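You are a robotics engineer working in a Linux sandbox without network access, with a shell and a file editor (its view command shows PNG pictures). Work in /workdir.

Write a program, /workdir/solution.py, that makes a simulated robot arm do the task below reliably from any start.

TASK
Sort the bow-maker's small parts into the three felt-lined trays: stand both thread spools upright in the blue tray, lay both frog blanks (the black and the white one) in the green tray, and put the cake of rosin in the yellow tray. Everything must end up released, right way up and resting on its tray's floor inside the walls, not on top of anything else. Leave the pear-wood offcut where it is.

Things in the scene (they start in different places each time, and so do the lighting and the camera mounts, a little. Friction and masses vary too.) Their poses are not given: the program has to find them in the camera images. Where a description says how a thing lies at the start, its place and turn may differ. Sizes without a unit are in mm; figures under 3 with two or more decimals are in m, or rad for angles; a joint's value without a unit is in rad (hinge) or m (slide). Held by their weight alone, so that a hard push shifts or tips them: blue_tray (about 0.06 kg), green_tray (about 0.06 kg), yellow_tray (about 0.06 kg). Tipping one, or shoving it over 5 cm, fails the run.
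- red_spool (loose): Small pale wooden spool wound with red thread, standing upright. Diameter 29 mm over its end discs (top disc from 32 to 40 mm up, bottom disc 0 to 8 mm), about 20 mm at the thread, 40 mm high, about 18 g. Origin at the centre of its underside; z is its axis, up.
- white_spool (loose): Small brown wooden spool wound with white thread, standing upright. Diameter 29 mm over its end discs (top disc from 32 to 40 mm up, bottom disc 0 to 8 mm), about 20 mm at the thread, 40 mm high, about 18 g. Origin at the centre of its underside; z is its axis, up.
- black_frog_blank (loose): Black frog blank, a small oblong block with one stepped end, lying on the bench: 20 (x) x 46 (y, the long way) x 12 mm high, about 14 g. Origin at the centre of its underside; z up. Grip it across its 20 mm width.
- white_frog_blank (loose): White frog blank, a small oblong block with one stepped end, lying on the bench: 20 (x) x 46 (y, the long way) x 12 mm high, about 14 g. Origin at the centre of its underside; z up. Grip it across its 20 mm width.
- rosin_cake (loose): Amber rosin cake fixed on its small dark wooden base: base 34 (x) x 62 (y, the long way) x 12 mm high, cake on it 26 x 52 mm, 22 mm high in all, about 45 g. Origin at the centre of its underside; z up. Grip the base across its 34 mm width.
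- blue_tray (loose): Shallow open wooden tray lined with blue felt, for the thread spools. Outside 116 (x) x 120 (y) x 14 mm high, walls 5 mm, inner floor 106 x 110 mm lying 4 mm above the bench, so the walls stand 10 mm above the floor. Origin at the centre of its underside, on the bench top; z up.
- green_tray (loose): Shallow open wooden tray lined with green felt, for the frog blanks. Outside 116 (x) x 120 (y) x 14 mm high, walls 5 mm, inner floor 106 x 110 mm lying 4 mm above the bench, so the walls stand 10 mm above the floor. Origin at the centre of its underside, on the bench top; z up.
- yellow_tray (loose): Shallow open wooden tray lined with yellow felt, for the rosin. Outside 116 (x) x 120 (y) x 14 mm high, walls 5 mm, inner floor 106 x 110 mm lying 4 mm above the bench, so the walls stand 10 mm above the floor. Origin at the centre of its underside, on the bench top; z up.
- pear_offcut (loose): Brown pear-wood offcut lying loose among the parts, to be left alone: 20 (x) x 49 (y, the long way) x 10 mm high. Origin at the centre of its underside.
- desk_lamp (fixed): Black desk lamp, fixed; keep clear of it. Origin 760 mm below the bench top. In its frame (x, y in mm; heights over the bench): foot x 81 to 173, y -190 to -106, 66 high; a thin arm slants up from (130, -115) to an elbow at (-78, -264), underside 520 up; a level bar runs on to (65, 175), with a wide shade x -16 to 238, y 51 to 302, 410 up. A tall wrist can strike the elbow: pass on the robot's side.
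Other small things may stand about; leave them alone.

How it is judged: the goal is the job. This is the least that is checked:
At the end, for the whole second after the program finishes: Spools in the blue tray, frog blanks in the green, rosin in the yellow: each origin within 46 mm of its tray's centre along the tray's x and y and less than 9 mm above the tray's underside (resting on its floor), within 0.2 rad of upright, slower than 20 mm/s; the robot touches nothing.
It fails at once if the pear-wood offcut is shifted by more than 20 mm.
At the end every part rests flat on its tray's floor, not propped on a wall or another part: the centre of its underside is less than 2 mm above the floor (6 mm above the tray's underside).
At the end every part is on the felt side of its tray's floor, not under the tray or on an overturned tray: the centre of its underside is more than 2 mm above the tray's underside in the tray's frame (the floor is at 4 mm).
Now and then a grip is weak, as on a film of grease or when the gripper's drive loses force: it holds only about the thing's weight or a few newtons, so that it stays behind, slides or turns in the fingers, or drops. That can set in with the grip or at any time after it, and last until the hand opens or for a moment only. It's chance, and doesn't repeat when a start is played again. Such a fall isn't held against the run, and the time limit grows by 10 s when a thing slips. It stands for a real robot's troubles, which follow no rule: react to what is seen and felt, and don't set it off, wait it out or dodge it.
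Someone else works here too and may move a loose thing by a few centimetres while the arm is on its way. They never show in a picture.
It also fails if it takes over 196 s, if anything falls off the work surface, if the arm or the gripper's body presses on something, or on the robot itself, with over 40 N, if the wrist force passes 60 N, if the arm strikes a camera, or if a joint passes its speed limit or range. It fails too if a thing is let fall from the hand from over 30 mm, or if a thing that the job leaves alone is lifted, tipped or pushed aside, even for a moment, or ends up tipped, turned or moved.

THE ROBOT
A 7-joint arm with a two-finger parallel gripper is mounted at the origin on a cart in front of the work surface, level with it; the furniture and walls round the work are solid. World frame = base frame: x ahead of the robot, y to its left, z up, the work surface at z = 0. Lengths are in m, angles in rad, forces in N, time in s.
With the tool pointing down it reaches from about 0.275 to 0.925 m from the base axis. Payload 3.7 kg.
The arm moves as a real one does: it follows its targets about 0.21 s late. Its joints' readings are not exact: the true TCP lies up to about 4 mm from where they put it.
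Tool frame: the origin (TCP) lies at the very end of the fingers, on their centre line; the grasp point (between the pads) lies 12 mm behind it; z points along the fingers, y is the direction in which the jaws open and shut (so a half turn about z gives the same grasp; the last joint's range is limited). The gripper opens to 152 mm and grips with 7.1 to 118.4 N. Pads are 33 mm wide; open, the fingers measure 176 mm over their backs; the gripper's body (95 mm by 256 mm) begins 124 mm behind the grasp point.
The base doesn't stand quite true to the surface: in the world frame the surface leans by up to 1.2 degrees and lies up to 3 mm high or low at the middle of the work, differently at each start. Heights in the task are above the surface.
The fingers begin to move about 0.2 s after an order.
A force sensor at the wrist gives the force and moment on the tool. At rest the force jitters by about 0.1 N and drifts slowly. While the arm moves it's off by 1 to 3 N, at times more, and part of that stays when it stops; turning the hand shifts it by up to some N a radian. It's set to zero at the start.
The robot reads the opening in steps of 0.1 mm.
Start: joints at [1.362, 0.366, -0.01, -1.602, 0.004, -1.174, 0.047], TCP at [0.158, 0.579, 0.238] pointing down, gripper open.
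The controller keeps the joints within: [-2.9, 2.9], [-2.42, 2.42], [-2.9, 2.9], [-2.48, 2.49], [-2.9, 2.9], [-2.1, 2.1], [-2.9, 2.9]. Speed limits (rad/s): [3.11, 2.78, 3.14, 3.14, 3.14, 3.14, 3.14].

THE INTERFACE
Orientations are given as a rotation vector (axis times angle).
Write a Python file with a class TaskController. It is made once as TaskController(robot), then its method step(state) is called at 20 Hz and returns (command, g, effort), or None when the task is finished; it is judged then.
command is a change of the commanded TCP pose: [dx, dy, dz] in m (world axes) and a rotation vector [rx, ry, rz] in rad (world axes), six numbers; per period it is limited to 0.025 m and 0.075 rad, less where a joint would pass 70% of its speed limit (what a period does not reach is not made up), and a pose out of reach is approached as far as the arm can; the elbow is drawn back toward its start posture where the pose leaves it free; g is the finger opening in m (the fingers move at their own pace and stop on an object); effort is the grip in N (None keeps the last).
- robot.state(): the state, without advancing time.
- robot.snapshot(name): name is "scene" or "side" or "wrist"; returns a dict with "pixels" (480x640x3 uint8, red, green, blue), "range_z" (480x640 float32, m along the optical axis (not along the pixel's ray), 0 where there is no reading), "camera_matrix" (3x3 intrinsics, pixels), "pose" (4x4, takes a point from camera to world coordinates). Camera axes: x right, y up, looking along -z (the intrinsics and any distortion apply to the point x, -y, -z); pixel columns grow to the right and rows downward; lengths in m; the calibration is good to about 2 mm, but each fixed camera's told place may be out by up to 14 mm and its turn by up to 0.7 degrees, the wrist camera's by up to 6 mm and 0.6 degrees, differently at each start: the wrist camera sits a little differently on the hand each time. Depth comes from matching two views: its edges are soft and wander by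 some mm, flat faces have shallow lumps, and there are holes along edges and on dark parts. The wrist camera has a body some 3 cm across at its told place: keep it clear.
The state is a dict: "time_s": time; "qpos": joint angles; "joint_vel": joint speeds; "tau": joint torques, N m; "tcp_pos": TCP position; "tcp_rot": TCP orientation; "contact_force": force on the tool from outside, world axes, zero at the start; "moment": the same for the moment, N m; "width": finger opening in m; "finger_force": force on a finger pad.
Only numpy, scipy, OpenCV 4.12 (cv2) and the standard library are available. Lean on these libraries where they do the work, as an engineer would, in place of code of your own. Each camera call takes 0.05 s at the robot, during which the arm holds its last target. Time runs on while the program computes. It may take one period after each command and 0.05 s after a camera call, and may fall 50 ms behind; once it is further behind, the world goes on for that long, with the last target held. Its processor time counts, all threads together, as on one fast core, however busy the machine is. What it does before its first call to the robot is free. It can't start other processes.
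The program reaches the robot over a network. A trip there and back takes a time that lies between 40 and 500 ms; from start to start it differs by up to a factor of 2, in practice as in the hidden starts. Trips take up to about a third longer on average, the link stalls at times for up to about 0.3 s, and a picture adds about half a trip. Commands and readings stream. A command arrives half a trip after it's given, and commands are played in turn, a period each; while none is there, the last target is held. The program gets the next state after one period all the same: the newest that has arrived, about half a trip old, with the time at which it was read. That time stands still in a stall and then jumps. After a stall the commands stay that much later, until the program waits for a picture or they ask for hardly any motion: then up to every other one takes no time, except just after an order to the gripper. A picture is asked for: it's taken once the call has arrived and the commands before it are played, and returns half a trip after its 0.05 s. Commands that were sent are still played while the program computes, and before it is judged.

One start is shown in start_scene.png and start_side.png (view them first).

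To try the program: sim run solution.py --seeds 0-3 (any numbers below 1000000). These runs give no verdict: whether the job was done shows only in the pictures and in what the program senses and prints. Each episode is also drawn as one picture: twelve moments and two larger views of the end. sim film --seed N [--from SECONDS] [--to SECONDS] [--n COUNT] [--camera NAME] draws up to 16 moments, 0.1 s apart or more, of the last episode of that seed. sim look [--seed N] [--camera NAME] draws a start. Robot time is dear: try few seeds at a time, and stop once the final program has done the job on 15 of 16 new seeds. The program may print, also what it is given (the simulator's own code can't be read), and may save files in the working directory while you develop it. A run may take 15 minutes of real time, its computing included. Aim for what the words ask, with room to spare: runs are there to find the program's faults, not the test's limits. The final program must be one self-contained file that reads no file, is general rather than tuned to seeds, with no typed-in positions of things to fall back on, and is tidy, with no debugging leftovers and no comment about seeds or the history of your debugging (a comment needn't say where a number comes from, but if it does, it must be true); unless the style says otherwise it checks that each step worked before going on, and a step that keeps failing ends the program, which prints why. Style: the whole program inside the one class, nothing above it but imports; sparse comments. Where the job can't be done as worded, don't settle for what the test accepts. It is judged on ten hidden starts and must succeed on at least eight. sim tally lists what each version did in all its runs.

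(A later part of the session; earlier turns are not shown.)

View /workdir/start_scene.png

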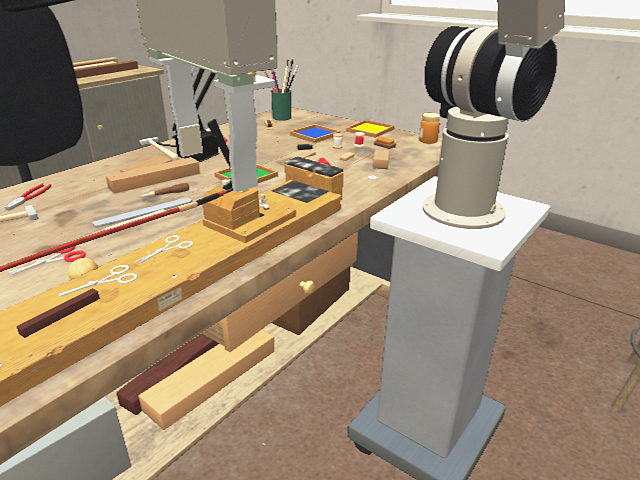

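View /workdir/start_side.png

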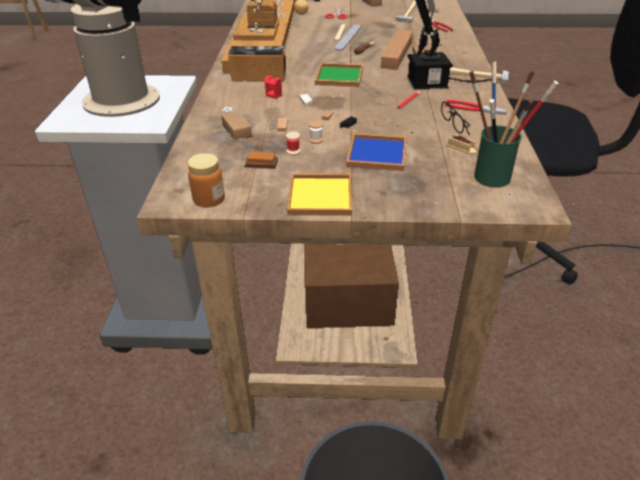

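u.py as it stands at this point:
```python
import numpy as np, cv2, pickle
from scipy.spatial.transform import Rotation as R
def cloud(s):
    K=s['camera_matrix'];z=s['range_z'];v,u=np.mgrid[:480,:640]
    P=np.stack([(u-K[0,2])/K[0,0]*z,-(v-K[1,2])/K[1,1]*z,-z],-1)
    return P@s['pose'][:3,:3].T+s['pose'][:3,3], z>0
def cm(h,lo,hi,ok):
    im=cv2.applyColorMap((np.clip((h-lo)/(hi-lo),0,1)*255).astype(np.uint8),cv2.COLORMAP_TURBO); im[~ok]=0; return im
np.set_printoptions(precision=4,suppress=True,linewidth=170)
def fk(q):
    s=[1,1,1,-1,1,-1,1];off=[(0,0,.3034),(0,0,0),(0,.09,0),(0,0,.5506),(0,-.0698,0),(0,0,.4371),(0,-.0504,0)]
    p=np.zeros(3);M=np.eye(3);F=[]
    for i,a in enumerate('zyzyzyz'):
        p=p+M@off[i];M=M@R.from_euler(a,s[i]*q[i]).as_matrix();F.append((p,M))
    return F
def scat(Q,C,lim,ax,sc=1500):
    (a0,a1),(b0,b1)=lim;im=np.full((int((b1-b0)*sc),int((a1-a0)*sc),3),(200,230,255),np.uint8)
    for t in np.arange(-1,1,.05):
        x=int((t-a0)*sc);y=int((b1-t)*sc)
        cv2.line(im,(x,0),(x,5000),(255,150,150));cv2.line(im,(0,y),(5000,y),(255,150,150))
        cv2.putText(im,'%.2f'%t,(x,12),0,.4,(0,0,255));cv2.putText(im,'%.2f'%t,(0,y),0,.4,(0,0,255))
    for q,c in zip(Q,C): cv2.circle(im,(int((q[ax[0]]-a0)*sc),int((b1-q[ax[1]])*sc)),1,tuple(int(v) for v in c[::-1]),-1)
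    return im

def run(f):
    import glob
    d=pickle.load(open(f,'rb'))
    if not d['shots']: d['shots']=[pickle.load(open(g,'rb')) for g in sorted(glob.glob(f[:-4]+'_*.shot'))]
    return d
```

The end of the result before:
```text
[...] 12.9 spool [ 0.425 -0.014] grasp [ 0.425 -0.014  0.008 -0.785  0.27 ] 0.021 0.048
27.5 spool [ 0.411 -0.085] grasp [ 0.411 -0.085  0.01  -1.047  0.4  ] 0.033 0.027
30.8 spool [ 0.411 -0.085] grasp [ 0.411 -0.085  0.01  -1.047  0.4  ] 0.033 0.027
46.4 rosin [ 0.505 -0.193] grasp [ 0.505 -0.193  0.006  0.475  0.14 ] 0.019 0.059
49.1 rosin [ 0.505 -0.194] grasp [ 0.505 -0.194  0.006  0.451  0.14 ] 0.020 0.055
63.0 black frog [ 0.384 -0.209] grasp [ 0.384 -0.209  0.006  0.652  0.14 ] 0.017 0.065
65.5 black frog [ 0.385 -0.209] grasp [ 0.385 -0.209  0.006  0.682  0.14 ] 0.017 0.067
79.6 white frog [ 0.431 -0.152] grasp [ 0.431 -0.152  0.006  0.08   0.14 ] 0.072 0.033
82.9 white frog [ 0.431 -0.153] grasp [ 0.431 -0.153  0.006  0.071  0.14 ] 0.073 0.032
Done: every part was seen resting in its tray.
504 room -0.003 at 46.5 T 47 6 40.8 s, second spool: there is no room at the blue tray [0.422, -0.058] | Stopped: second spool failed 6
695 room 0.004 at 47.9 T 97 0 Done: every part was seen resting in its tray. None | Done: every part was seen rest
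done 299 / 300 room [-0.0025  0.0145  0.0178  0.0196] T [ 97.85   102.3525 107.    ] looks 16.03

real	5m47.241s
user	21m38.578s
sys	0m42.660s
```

```bash
cd /workdir && awk 'length>120{print FNR": "length}' solution.py; md5sum solution.py && sim run solution.py --seeds 25,28-30
```

```text
8968b851c14c15cf2f7e8b5bceebf643  solution.py
seed 25: ran (111.8 s, 4.58 s of it while the program computed)
  peaks (forces smoothed over 0.04 s; joint_speed as a share of its limit): {'wrist_N': 17.32, 'joint_speed': 0.39}
  printed:
    Done: every part was seen resting in its tray.
seed 28: ran (104.53 s, 4.32 s of it while the program computed)
  peaks (forces smoothed over 0.04 s; joint_speed as a share of its limit): {'wrist_N': 17.07, 'joint_speed': 0.41}
  printed:
    Done: every part was seen resting in its tray.
seed 29: ran (112.51 s, 4.57 s of it while the program computed)
  peaks (forces smoothed over 0.04 s; joint_speed as a share of its limit): {'wrist_N': 17.04, 'joint_speed': 0.36}
  printed:
    Done: every part was seen resting in its tray.
seed 30: ran (111.8 s, 3.83 s of it while the program computed)
  peaks (forces smoothed over 0.04 s; joint_speed as a share of its limit): {'wrist_N': 3.01, 'joint_speed': 0.37}
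  printed:
    67.2 s, black frog: it slipped from the fingers
    Done: every part was seen resting in its tray.
seed 25 drawn, picture: /workdir/pics/film_53_25.png
seed 28 drawn, picture: /workdir/pics/film_53_28.png
seed 29 drawn, picture: /workdir/pics/film_53_29.png
seed 30 drawn, picture: /workdir/pics/film_53_30.png
4 run
```

View /workdir/pics/film_53_25.png

```bash
cd /workdir && sim run solution.py --seeds 31-34; sim tally | tail -4
```

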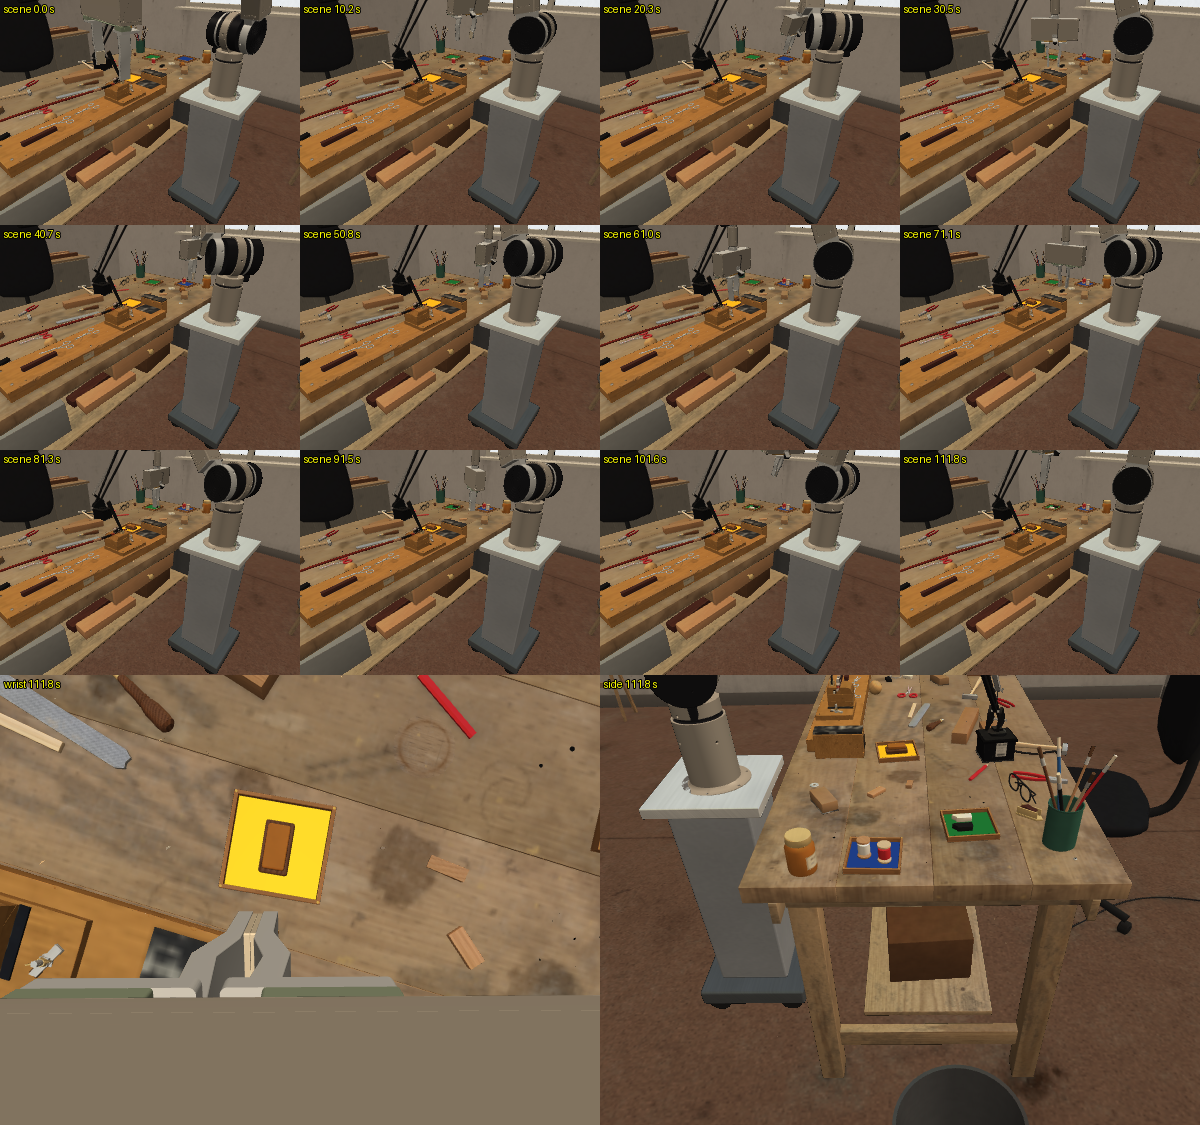

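```text
seed 31: ran (108.91 s, 3.93 s of it while the program computed)
  peaks (forces smoothed over 0.04 s; joint_speed as a share of its limit): {'wrist_N': 15.3, 'joint_speed': 0.39}; upsets: ['red_spool was moved 18 mm at 9.7 s']
  printed:
    Done: every part was seen resting in its tray.
seed 32: ran (142.29 s, 3.69 s of it while the program computed)
  peaks (forces smoothed over 0.04 s; joint_speed as a share of its limit): {'wrist_N': 13.18, 'joint_speed': 0.42}
  printed:
    70.6 s, black frog: it slipped from the fingers
    85.9 s, black frog: the grip was weak
    92.8 s, black frog: it slipped from the fingers
    Done: every part was seen resting in its tray.
seed 33: ran (108.92 s, 3.39 s of it while the program computed)
  peaks (forces smoothed over 0.04 s; joint_speed as a share of its limit): {'wrist_N': 8.26, 'joint_speed': 0.35}; upsets: ['red_spool was moved 18 mm at 10.3 s']
  printed:
    Done: every part was seen resting in its tray.
seed 34: ran (106.49 s, 3.18 s of it while the program computed)
  peaks (forces smoothed over 0.04 s; joint_speed as a share of its limit): {'wrist_N': 17.63, 'joint_speed': 0.4}
  printed:
    Done: every part was seen resting in its tray.
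seed 31 drawn, picture: /workdir/pics/film_57_31.png
seed 32 drawn, picture: /workdir/pics/film_57_32.png
seed 33 drawn, picture: /workdir/pics/film_57_33.png
seed 34 drawn, picture: /workdir/pics/film_57_34.png
4 run
version 19, devf.py: 1 runs, on seeds 15; peak wrist force 3 N, highest fall 14 mm, largest shift of a thing to be left alone 0 mm
version 20, solution.py: 4 runs, on seeds 24-27; peak wrist force 17 N, highest fall 0 mm, largest shift of a thing to be left alone 0 mm
version 21, dev.py: 1 runs, on seeds 25; peak wrist force 15 N, highest fall 0 mm, largest shift of a thing to be left alone 0 mm
version 22, solution.py as it stands: 8 runs, on seeds 25,28-34; peak wrist force 18 N, highest fall 1 mm, largest shift of a thing to be left alone 0 mm
```

```bash
cd /workdir && sim film --seed 32 --from 66 --to 96 --n 16 --camera wrist; sim film --seed 30 --from 64 --to 68.5 --n 16 --camera wrist
```

```text
picture: /workdir/pics/part_5_32.png
picture: /workdir/pics/part_6_30.png
```

View /workdir/pics/part_5_32.png

View /workdir/pics/part_6_30.png

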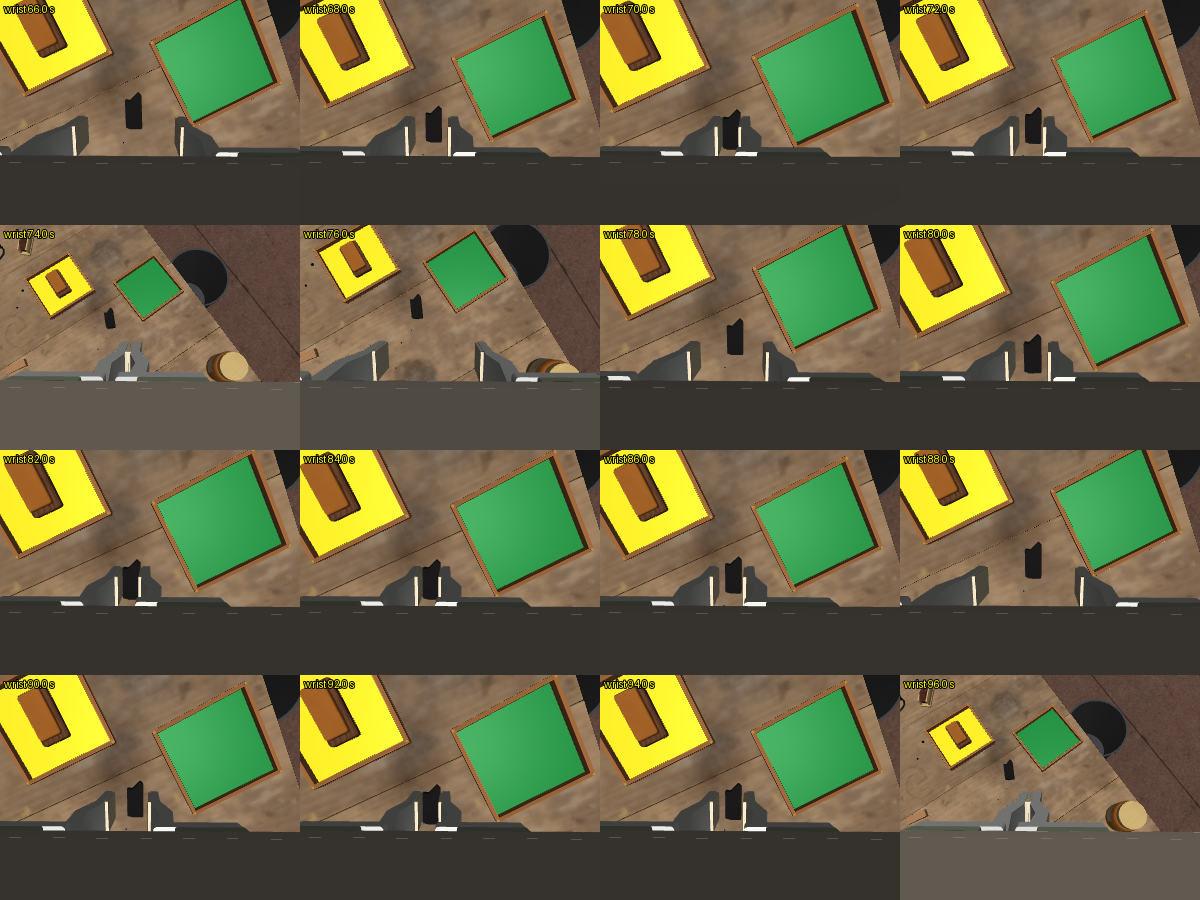

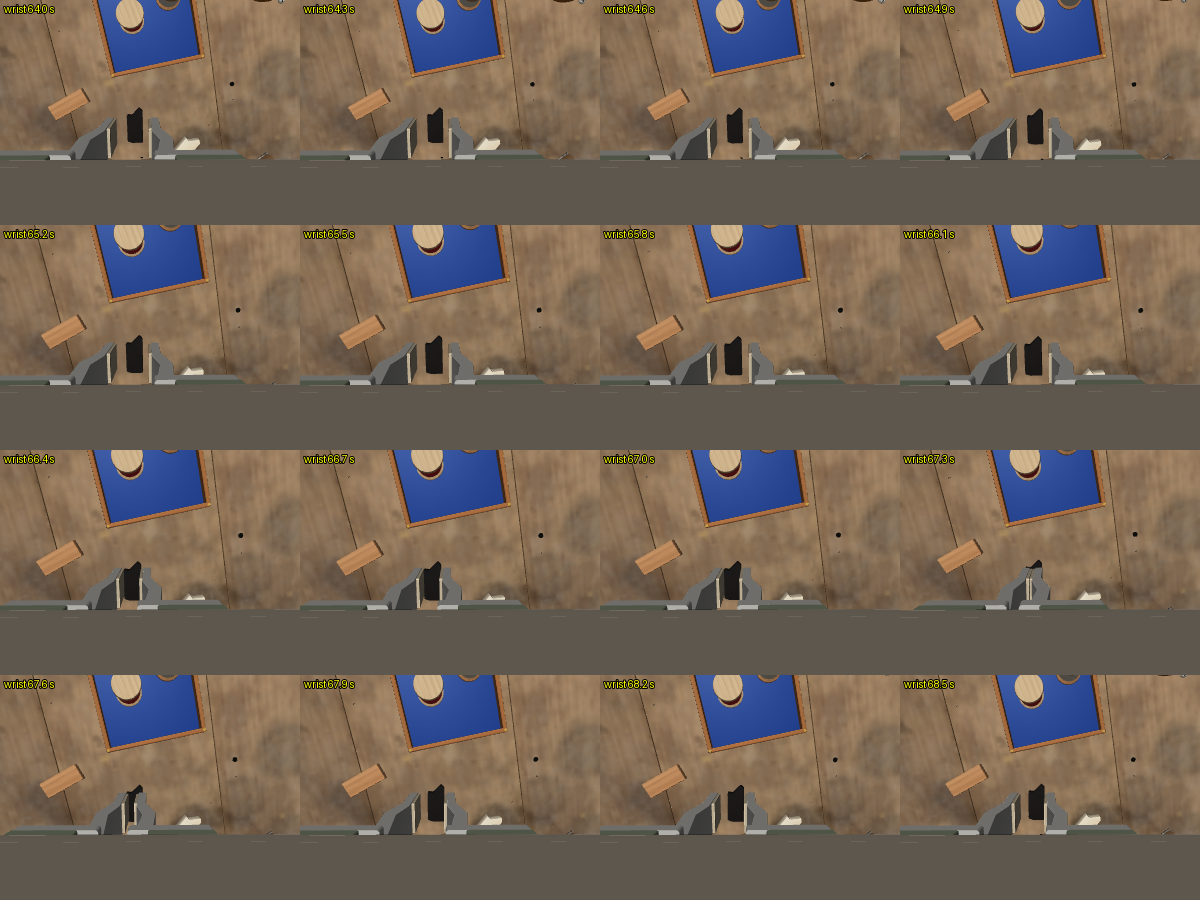

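```bash
cd /workdir && cat > t15.py <<'E'
from u import *
import sys
for f in sys.argv[1:]:
    d=pickle.load(open(f,'rb'));L=d['log']
    for i in range(1,len(L)):
        if L[i][3] and not L[i-1][3]:
            z0=L[i][0]['tcp_pos'][2];j=i
            while L[j][3] and L[j][0]['width']>.017: j+=1
            if L[j][0]['width']<=.017:
                print(f,L[i][0]['time_s'])
                for st,p,g,h in L[i-2:j+2]: print('  dz %.1f w %.1f f %.1f'%((st['tcp_pos'][2]-z0)*1e3,st['width']*1e3,st['finger_force']),st['contact_force'].round(1))
E
python3 t15.py d/r_220455419.pkl d/r_220452656.pkl d/r_220445124.pkl d/r_220444760.pkl
```

```text
d/r_220455419.pkl 74.1583
  dz 0.0 w 20.0 f 8.0 [-0.7 -0.3  1.4]
  dz 0.0 w 20.0 f 8.0 [-0.8 -0.4  2.3]
  dz 0.0 w 20.0 f 8.0 [-1.1 -0.1  3.2]
  dz -0.0 w 20.0 f 4.5 [-0.1 -0.8  0.1]
  dz -0.0 w 20.0 f 1.4 [-0.5 -0.7  0. ]
  dz -0.0 w 20.0 f 1.2 [-0.4 -0.7 -0.1]
  dz -0.1 w 20.0 f 1.2 [-0.4 -0.7 -0. ]
  dz -0.1 w 20.0 f 1.2 [-0.4 -0.7  0. ]
  dz -0.1 w 20.0 f 1.2 [-0.3 -0.6 -0.1]
  dz -0.1 w 20.0 f 1.2 [-0.5 -0.7 -0.1]
  dz -0.1 w 20.0 f 1.2 [-0.4 -0.6 -0.1]
  dz -0.1 w 20.0 f 1.2 [-0.4 -0.6 -0.1]
  dz -0.1 w 20.0 f 1.2 [-0.4 -0.6 -0.1]
  dz -0.1 w 20.0 f 1.2 [-0.  -1.1 -0.2]
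  dz 0.2 w 20.0 f 1.2 [-0.1 -0.8 -0.5]
  dz 1.3 w 20.0 f 1.2 [-0.1 -0.9 -0.5]
  dz 2.3 w 20.0 f 1.2 [-0.3 -0.9 -0.9]
  dz 3.8 w 20.0 f 1.2 [-0.5 -0.7 -0.8]
  dz 5.3 w 19.8 f 1.1 [-0.4 -1.2 -0. ]
  dz 6.8 w 17.0 f 0.6 [-0.4 -0.2  0.9]
  dz 8.0 w 11.4 f 0.1 [-0.6 -0.8  0. ]
  dz 8.7 w 5.2 f 0.0 [ 0.2 -0.4  0.3]
d/r_220452656.pkl 67.6417
  dz 0.0 w 20.0 f 8.0 [-0.1  0.9  2.8]
  dz 0.0 w 20.0 f 8.0 [-0.7  1.4  5. ]
  dz 0.0 w 20.0 f 8.0 [-1.2  1.7  7.3]
  dz -0.0 w 20.0 f 3.4 [0.4 0.2 0.5]
  dz -0.1 w 20.0 f 1.3 [0.4 0.3 0.6]
  dz -0.1 w 20.0 f 1.2 [0.3 0.3 0.6]
  dz -0.1 w 20.0 f 1.2 [0.1 0.3 0.3]
  dz -0.1 w 20.0 f 1.2 [0.2 0.3 0.4]
  dz -0.1 w 20.0 f 1.2 [0.2 0.3 0.3]
  dz -0.3 w 20.0 f 1.2 [-0.1  0.4  0.4]
  dz -0.4 w 20.0 f 1.2 [0.1 0.4 0.3]
  dz -0.5 w 20.0 f 1.2 [0.3 0.4 0.1]
  dz -0.1 w 20.0 f 1.2 [ 0.5  0.4 -0.2]
  dz 0.6 w 20.0 f 1.2 [ 0.9  0.2 -0. ]
  dz 1.6 w 20.0 f 1.2 [ 0.4  0.2 -0.2]
  dz 3.0 w 20.0 f 1.2 [ 0.1  0.2 -0.1]
  dz 4.3 w 20.0 f 1.1 [0.1 0.3 0. ]
  dz 5.2 w 19.4 f 1.4 [0.  0.2 0.9]
  dz 6.4 w 16.7 f 0.6 [0.4 0.3 1.5]
  dz 7.4 w 11.7 f 0.2 [-0.   0.1 -0. ]
```

```bash
cd /workdir && sim run solution.py --seeds 35-38 && sim run solution.py --seeds 39-42
```

```text
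seed 35: ran (96.99 s, 3.71 s of it while the program computed)
  peaks (forces smoothed over 0.04 s; joint_speed as a share of its limit): {'wrist_N': 14.59, 'joint_speed': 0.42}; upsets: ['red_spool was moved 22 mm at 9.1 s']
  printed:
    Done: every part was seen resting in its tray.
seed 36: ran (102.67 s, 3.87 s of it while the program computed)
  peaks (forces smoothed over 0.04 s; joint_speed as a share of its limit): {'wrist_N': 16.05, 'joint_speed': 0.41}
  printed:
    Done: every part was seen resting in its tray.
seed 37: ran (108.66 s, 3.59 s of it while the program computed)
  peaks (forces smoothed over 0.04 s; joint_speed as a share of its limit): {'wrist_N': 16.91, 'joint_speed': 0.43}
  printed:
    Done: every part was seen resting in its tray.
seed 38: ran (119.0 s, 3.26 s of it while the program computed)
  peaks (forces smoothed over 0.04 s; joint_speed as a share of its limit): {'wrist_N': 9.45, 'joint_speed': 0.41}; upsets: ['red_spool was moved 34 mm at 10.0 s']
  printed:
    84.5 s, black frog: it is not where it was
    Done: every part was seen resting in its tray.
seed 35 drawn, picture: /workdir/pics/film_61_35.png
seed 36 drawn, picture: /workdir/pics/film_61_36.png
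seed 37 drawn, picture: /workdir/pics/film_61_37.png
seed 38 drawn, picture: /workdir/pics/film_61_38.png
4 run
seed 39: ran (107.32 s, 3.29 s of it while the program computed)
  peaks (forces smoothed over 0.04 s; joint_speed as a share of its limit): {'wrist_N': 15.89, 'joint_speed': 0.41}
  printed:
    Done: every part was seen resting in its tray.
seed 40: ran (117.37 s, 3.25 s of it while the program computed)
  peaks (forces smoothed over 0.04 s; joint_speed as a share of its limit): {'wrist_N': 7.28, 'joint_speed': 0.37}
  printed:
    39.2 s, second spool: the grip was weak
    Done: every part was seen resting in its tray.
seed 41: ran (109.51 s, 2.64 s of it while the program computed)
  peaks (forces smoothed over 0.04 s; joint_speed as a share of its limit): {'wrist_N': 15.74, 'joint_speed': 0.42}; upsets: ['red_spool was moved 15 mm at 8.1 s']
  printed:
    Done: every part was seen resting in its tray.
seed 42: ran (119.37 s, 4.13 s of it while the program computed)
  peaks (forces smoothed over 0.04 s; joint_speed as a share of its limit): {'wrist_N': 16.54, 'joint_speed': 0.43}
  printed:
    82.8 s, black frog: it is not where it was
    Done: every part was seen resting in its tray.
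seed 39 drawn, picture: /workdir/pics/film_65_39.png
seed 40 drawn, picture: /workdir/pics/film_65_40.png
seed 41 drawn, picture: /workdir/pics/film_65_41.png
seed 42 drawn, picture: /workdir/pics/film_65_42.png
4 run
```

```bash
cd /workdir && python3 - <<'E'
import cv2,glob,numpy as np,os
T=[]
for s in [25]+list(range(28,43)):
    f=max(glob.glob('pics/film_*_%d.png'%s),key=os.path.getmtime);im=cv2.imread(f)[700:920,770:1070]
    im=cv2.resize(im,None,fx=1.6,fy=1.6,interpolation=cv2.INTER_CUBIC);cv2.putText(im,str(s),(5,25),0,.8,(0,255,255),2);T.append(im)
cv2.imwrite('m.png',np.vstack([np.hstack(T[i:i+4]) for i in range(0,16,4)]))
E
sim film --seed 38 --from 75 --to 90 --n 16 --camera wrist; sim film --seed 42 --from 73 --to 88 --n 16 --camera wrist; sim tally | tail -2; md5sum solution.py
```

View /workdir/m.png

```text
picture: /workdir/pics/part_7_38.png
picture: /workdir/pics/part_8_42.png
version 21, dev.py: 1 runs, on seeds 25; peak wrist force 15 N, highest fall 0 mm, largest shift of a thing to be left alone 0 mm
version 22, solution.py as it stands: 16 runs, on seeds 25,28-42; peak wrist force 18 N, highest fall 1 mm, largest shift of a thing to be left alone 0 mm
8968b851c14c15cf2f7e8b5bceebf643  solution.py
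```

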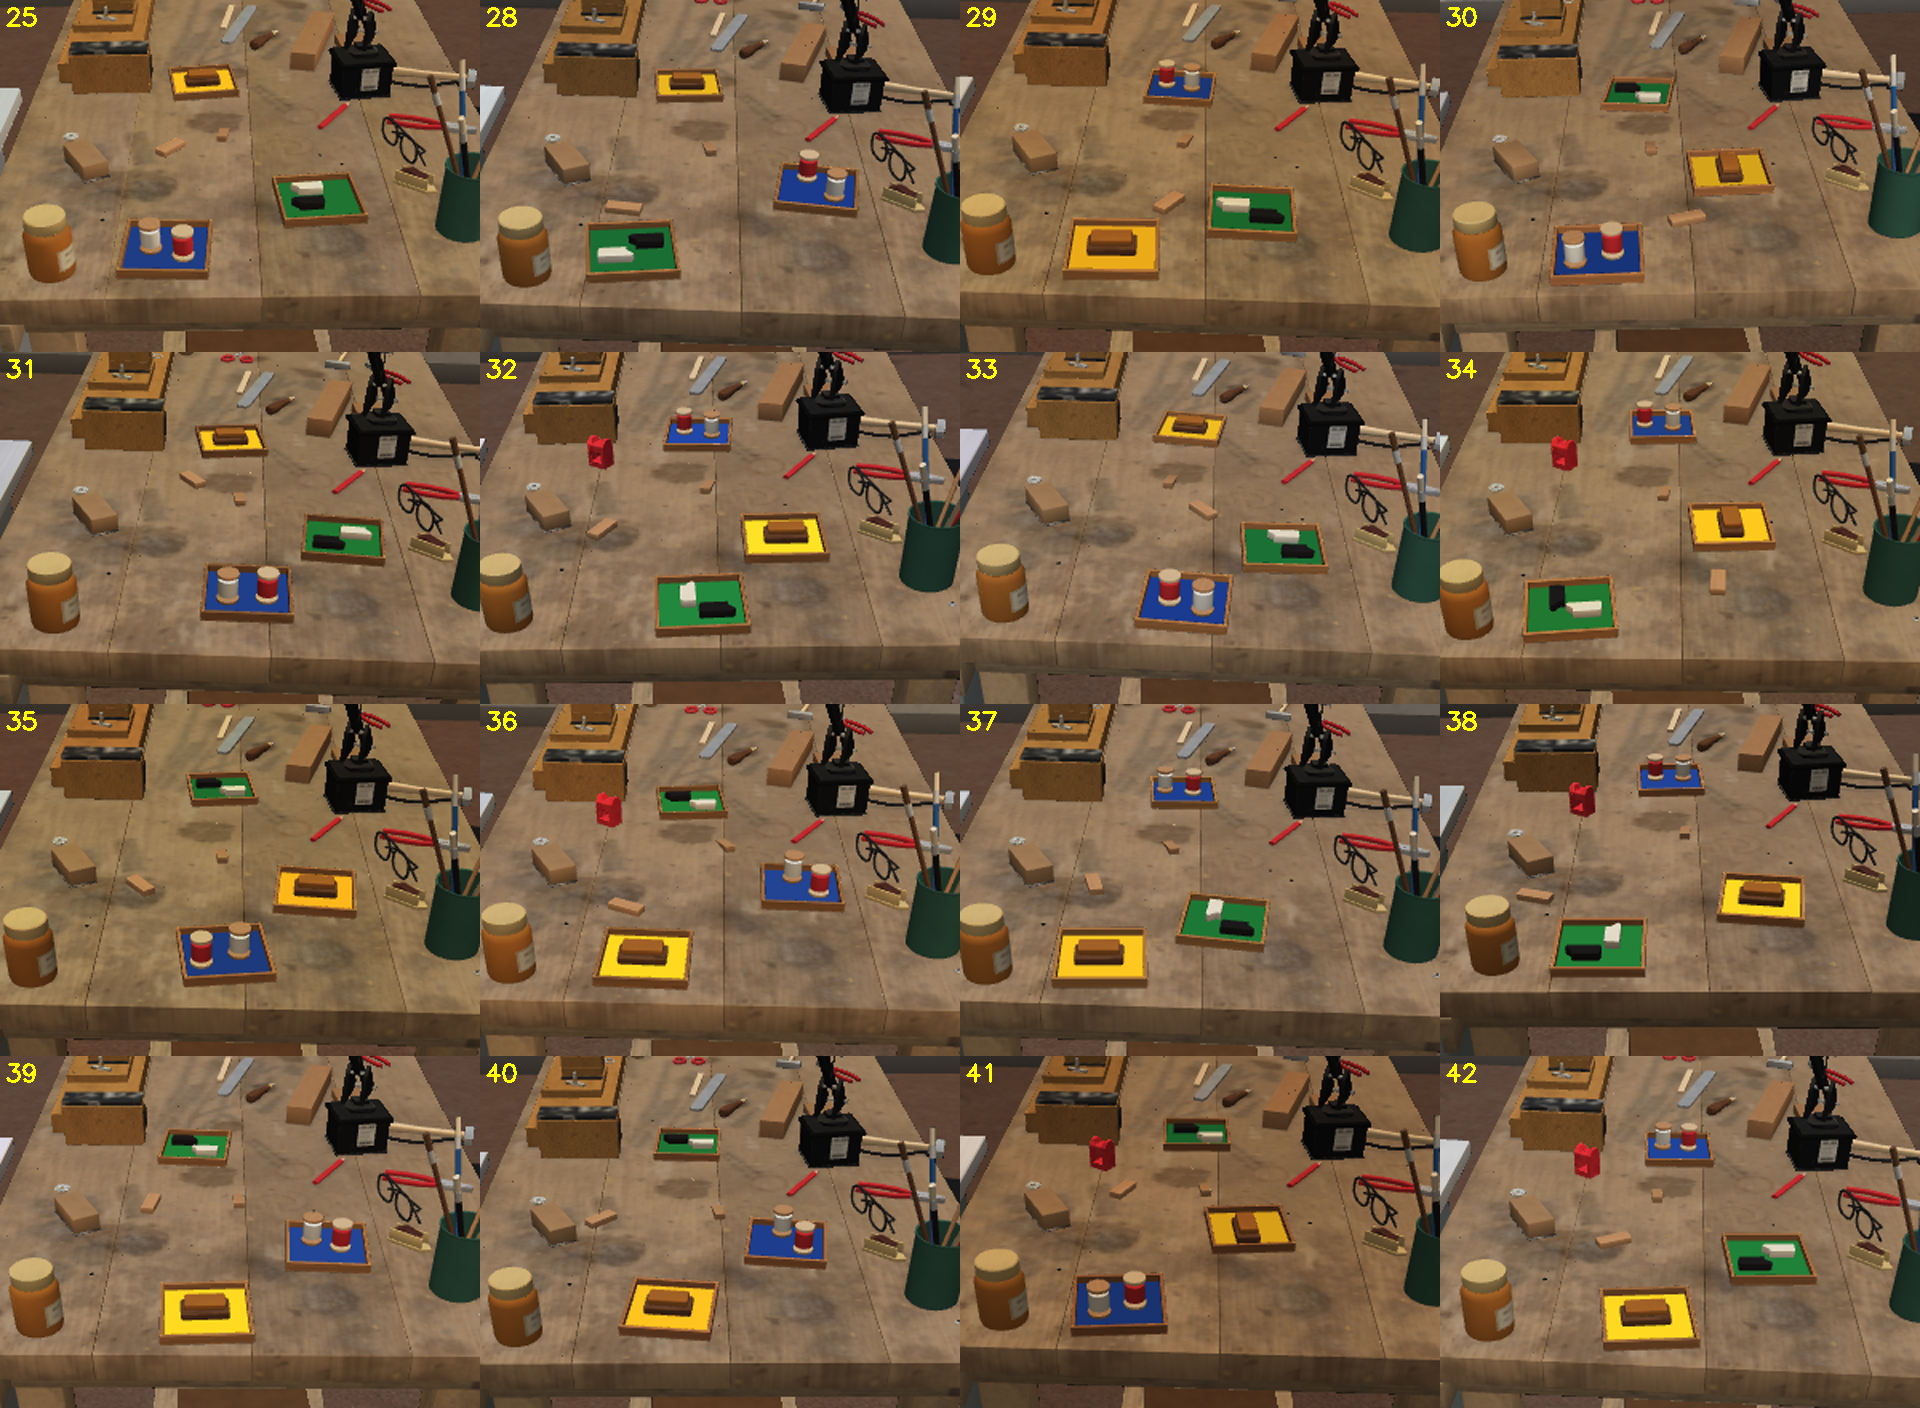

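View /workdir/pics/part_7_38.png

View /workdir/pics/part_8_42.png

```bash
cd /workdir && grep -nE "dbg|seed|open\(|pickle|TODO" solution.py; grep -nE "^[^ ]" solution.py; sim tally | head -3
```

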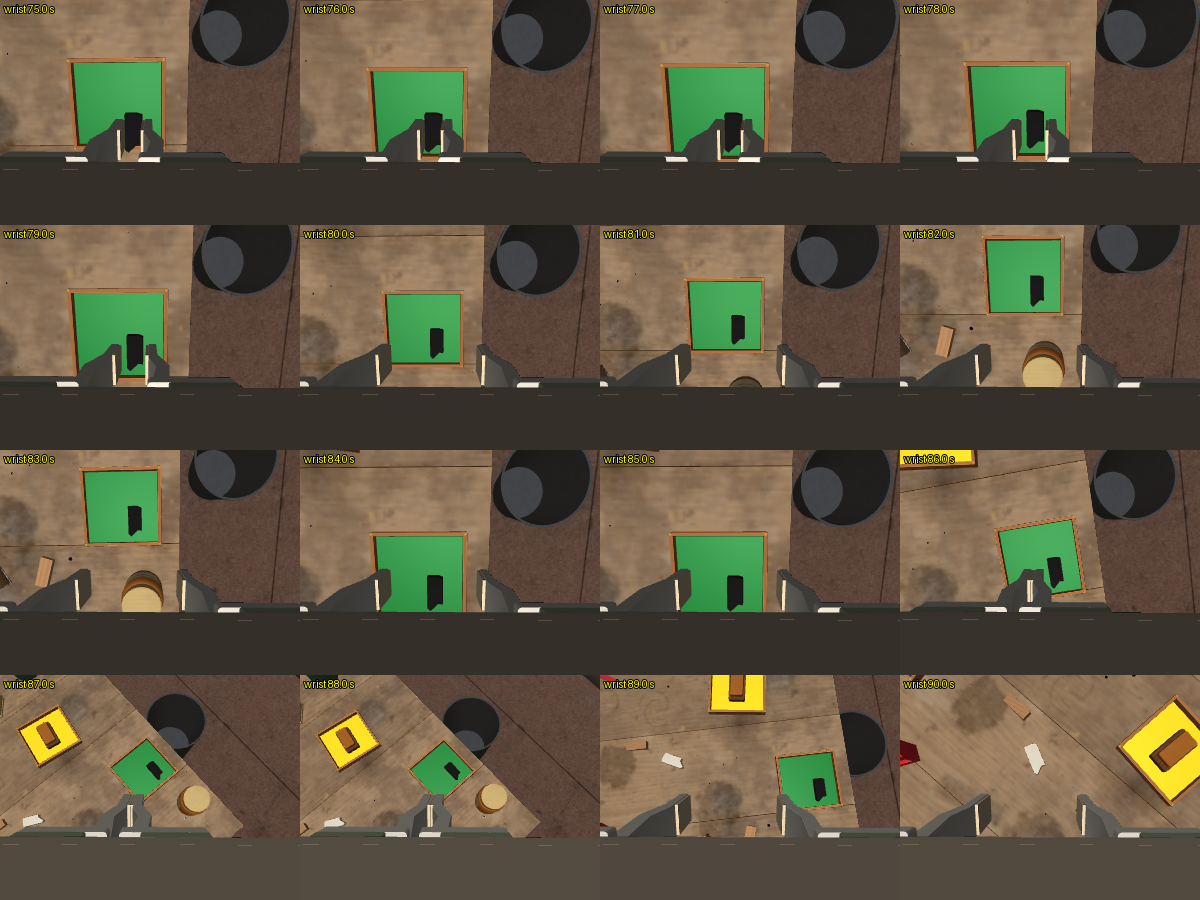

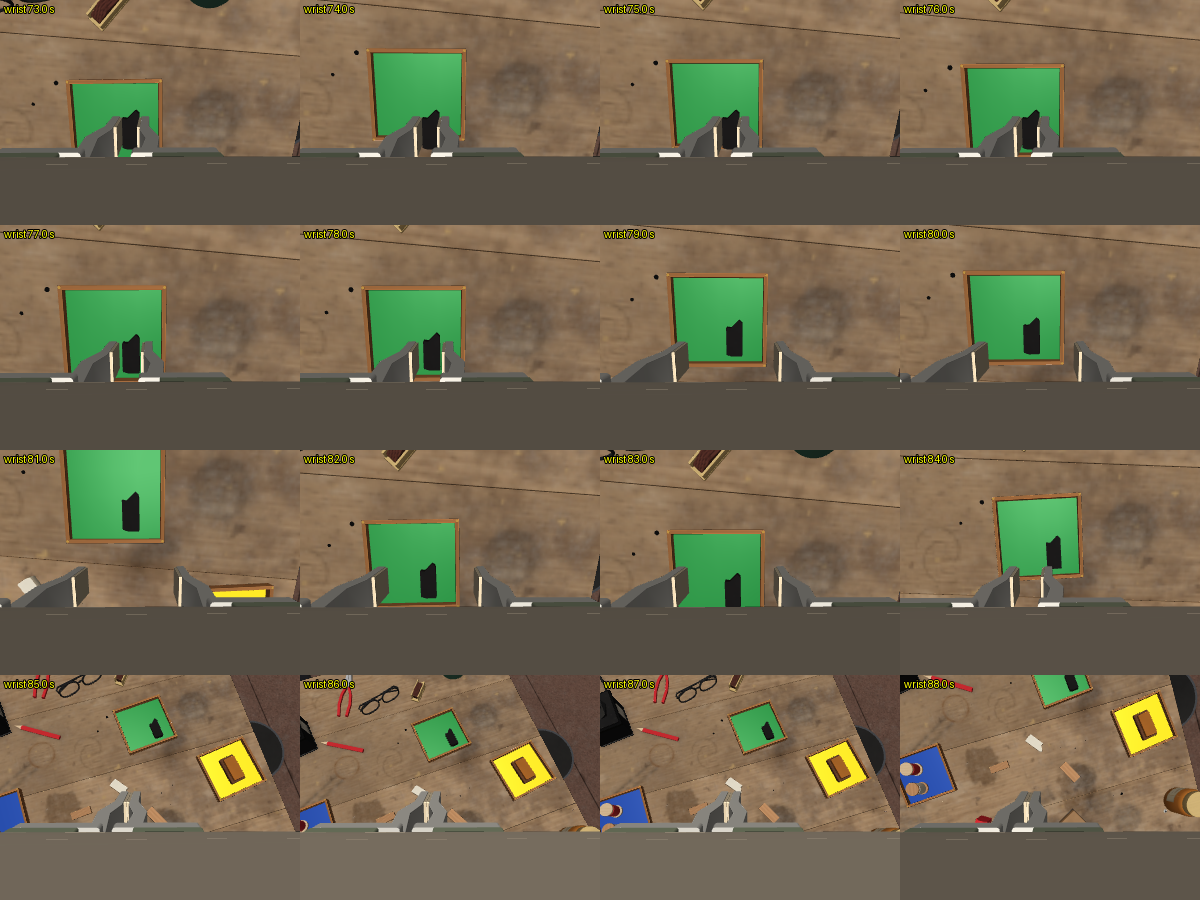

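```text
1:from collections import Counter
2:from itertools import product
3:from types import SimpleNamespace
5:import cv2
6:import numpy as np
7:from scipy import ndimage
8:from scipy.optimize import least_squares, linear_sum_assignment
9:from scipy.spatial.distance import cdist
10:from scipy.spatial.transform import Rotation
11:from scipy.stats import siegelslopes
14:class TaskController:
versions 1-10: 24 runs
version 11, devf.py: 1 runs, on seeds 6; peak wrist force 13 N, highest fall 0 mm, largest shift of a thing to be left alone 0 mm
version 12, devf.py: 1 runs, on seeds 6; peak wrist force 8 N, highest fall 1 mm, largest shift of a thing to be left alone 0 mm
```

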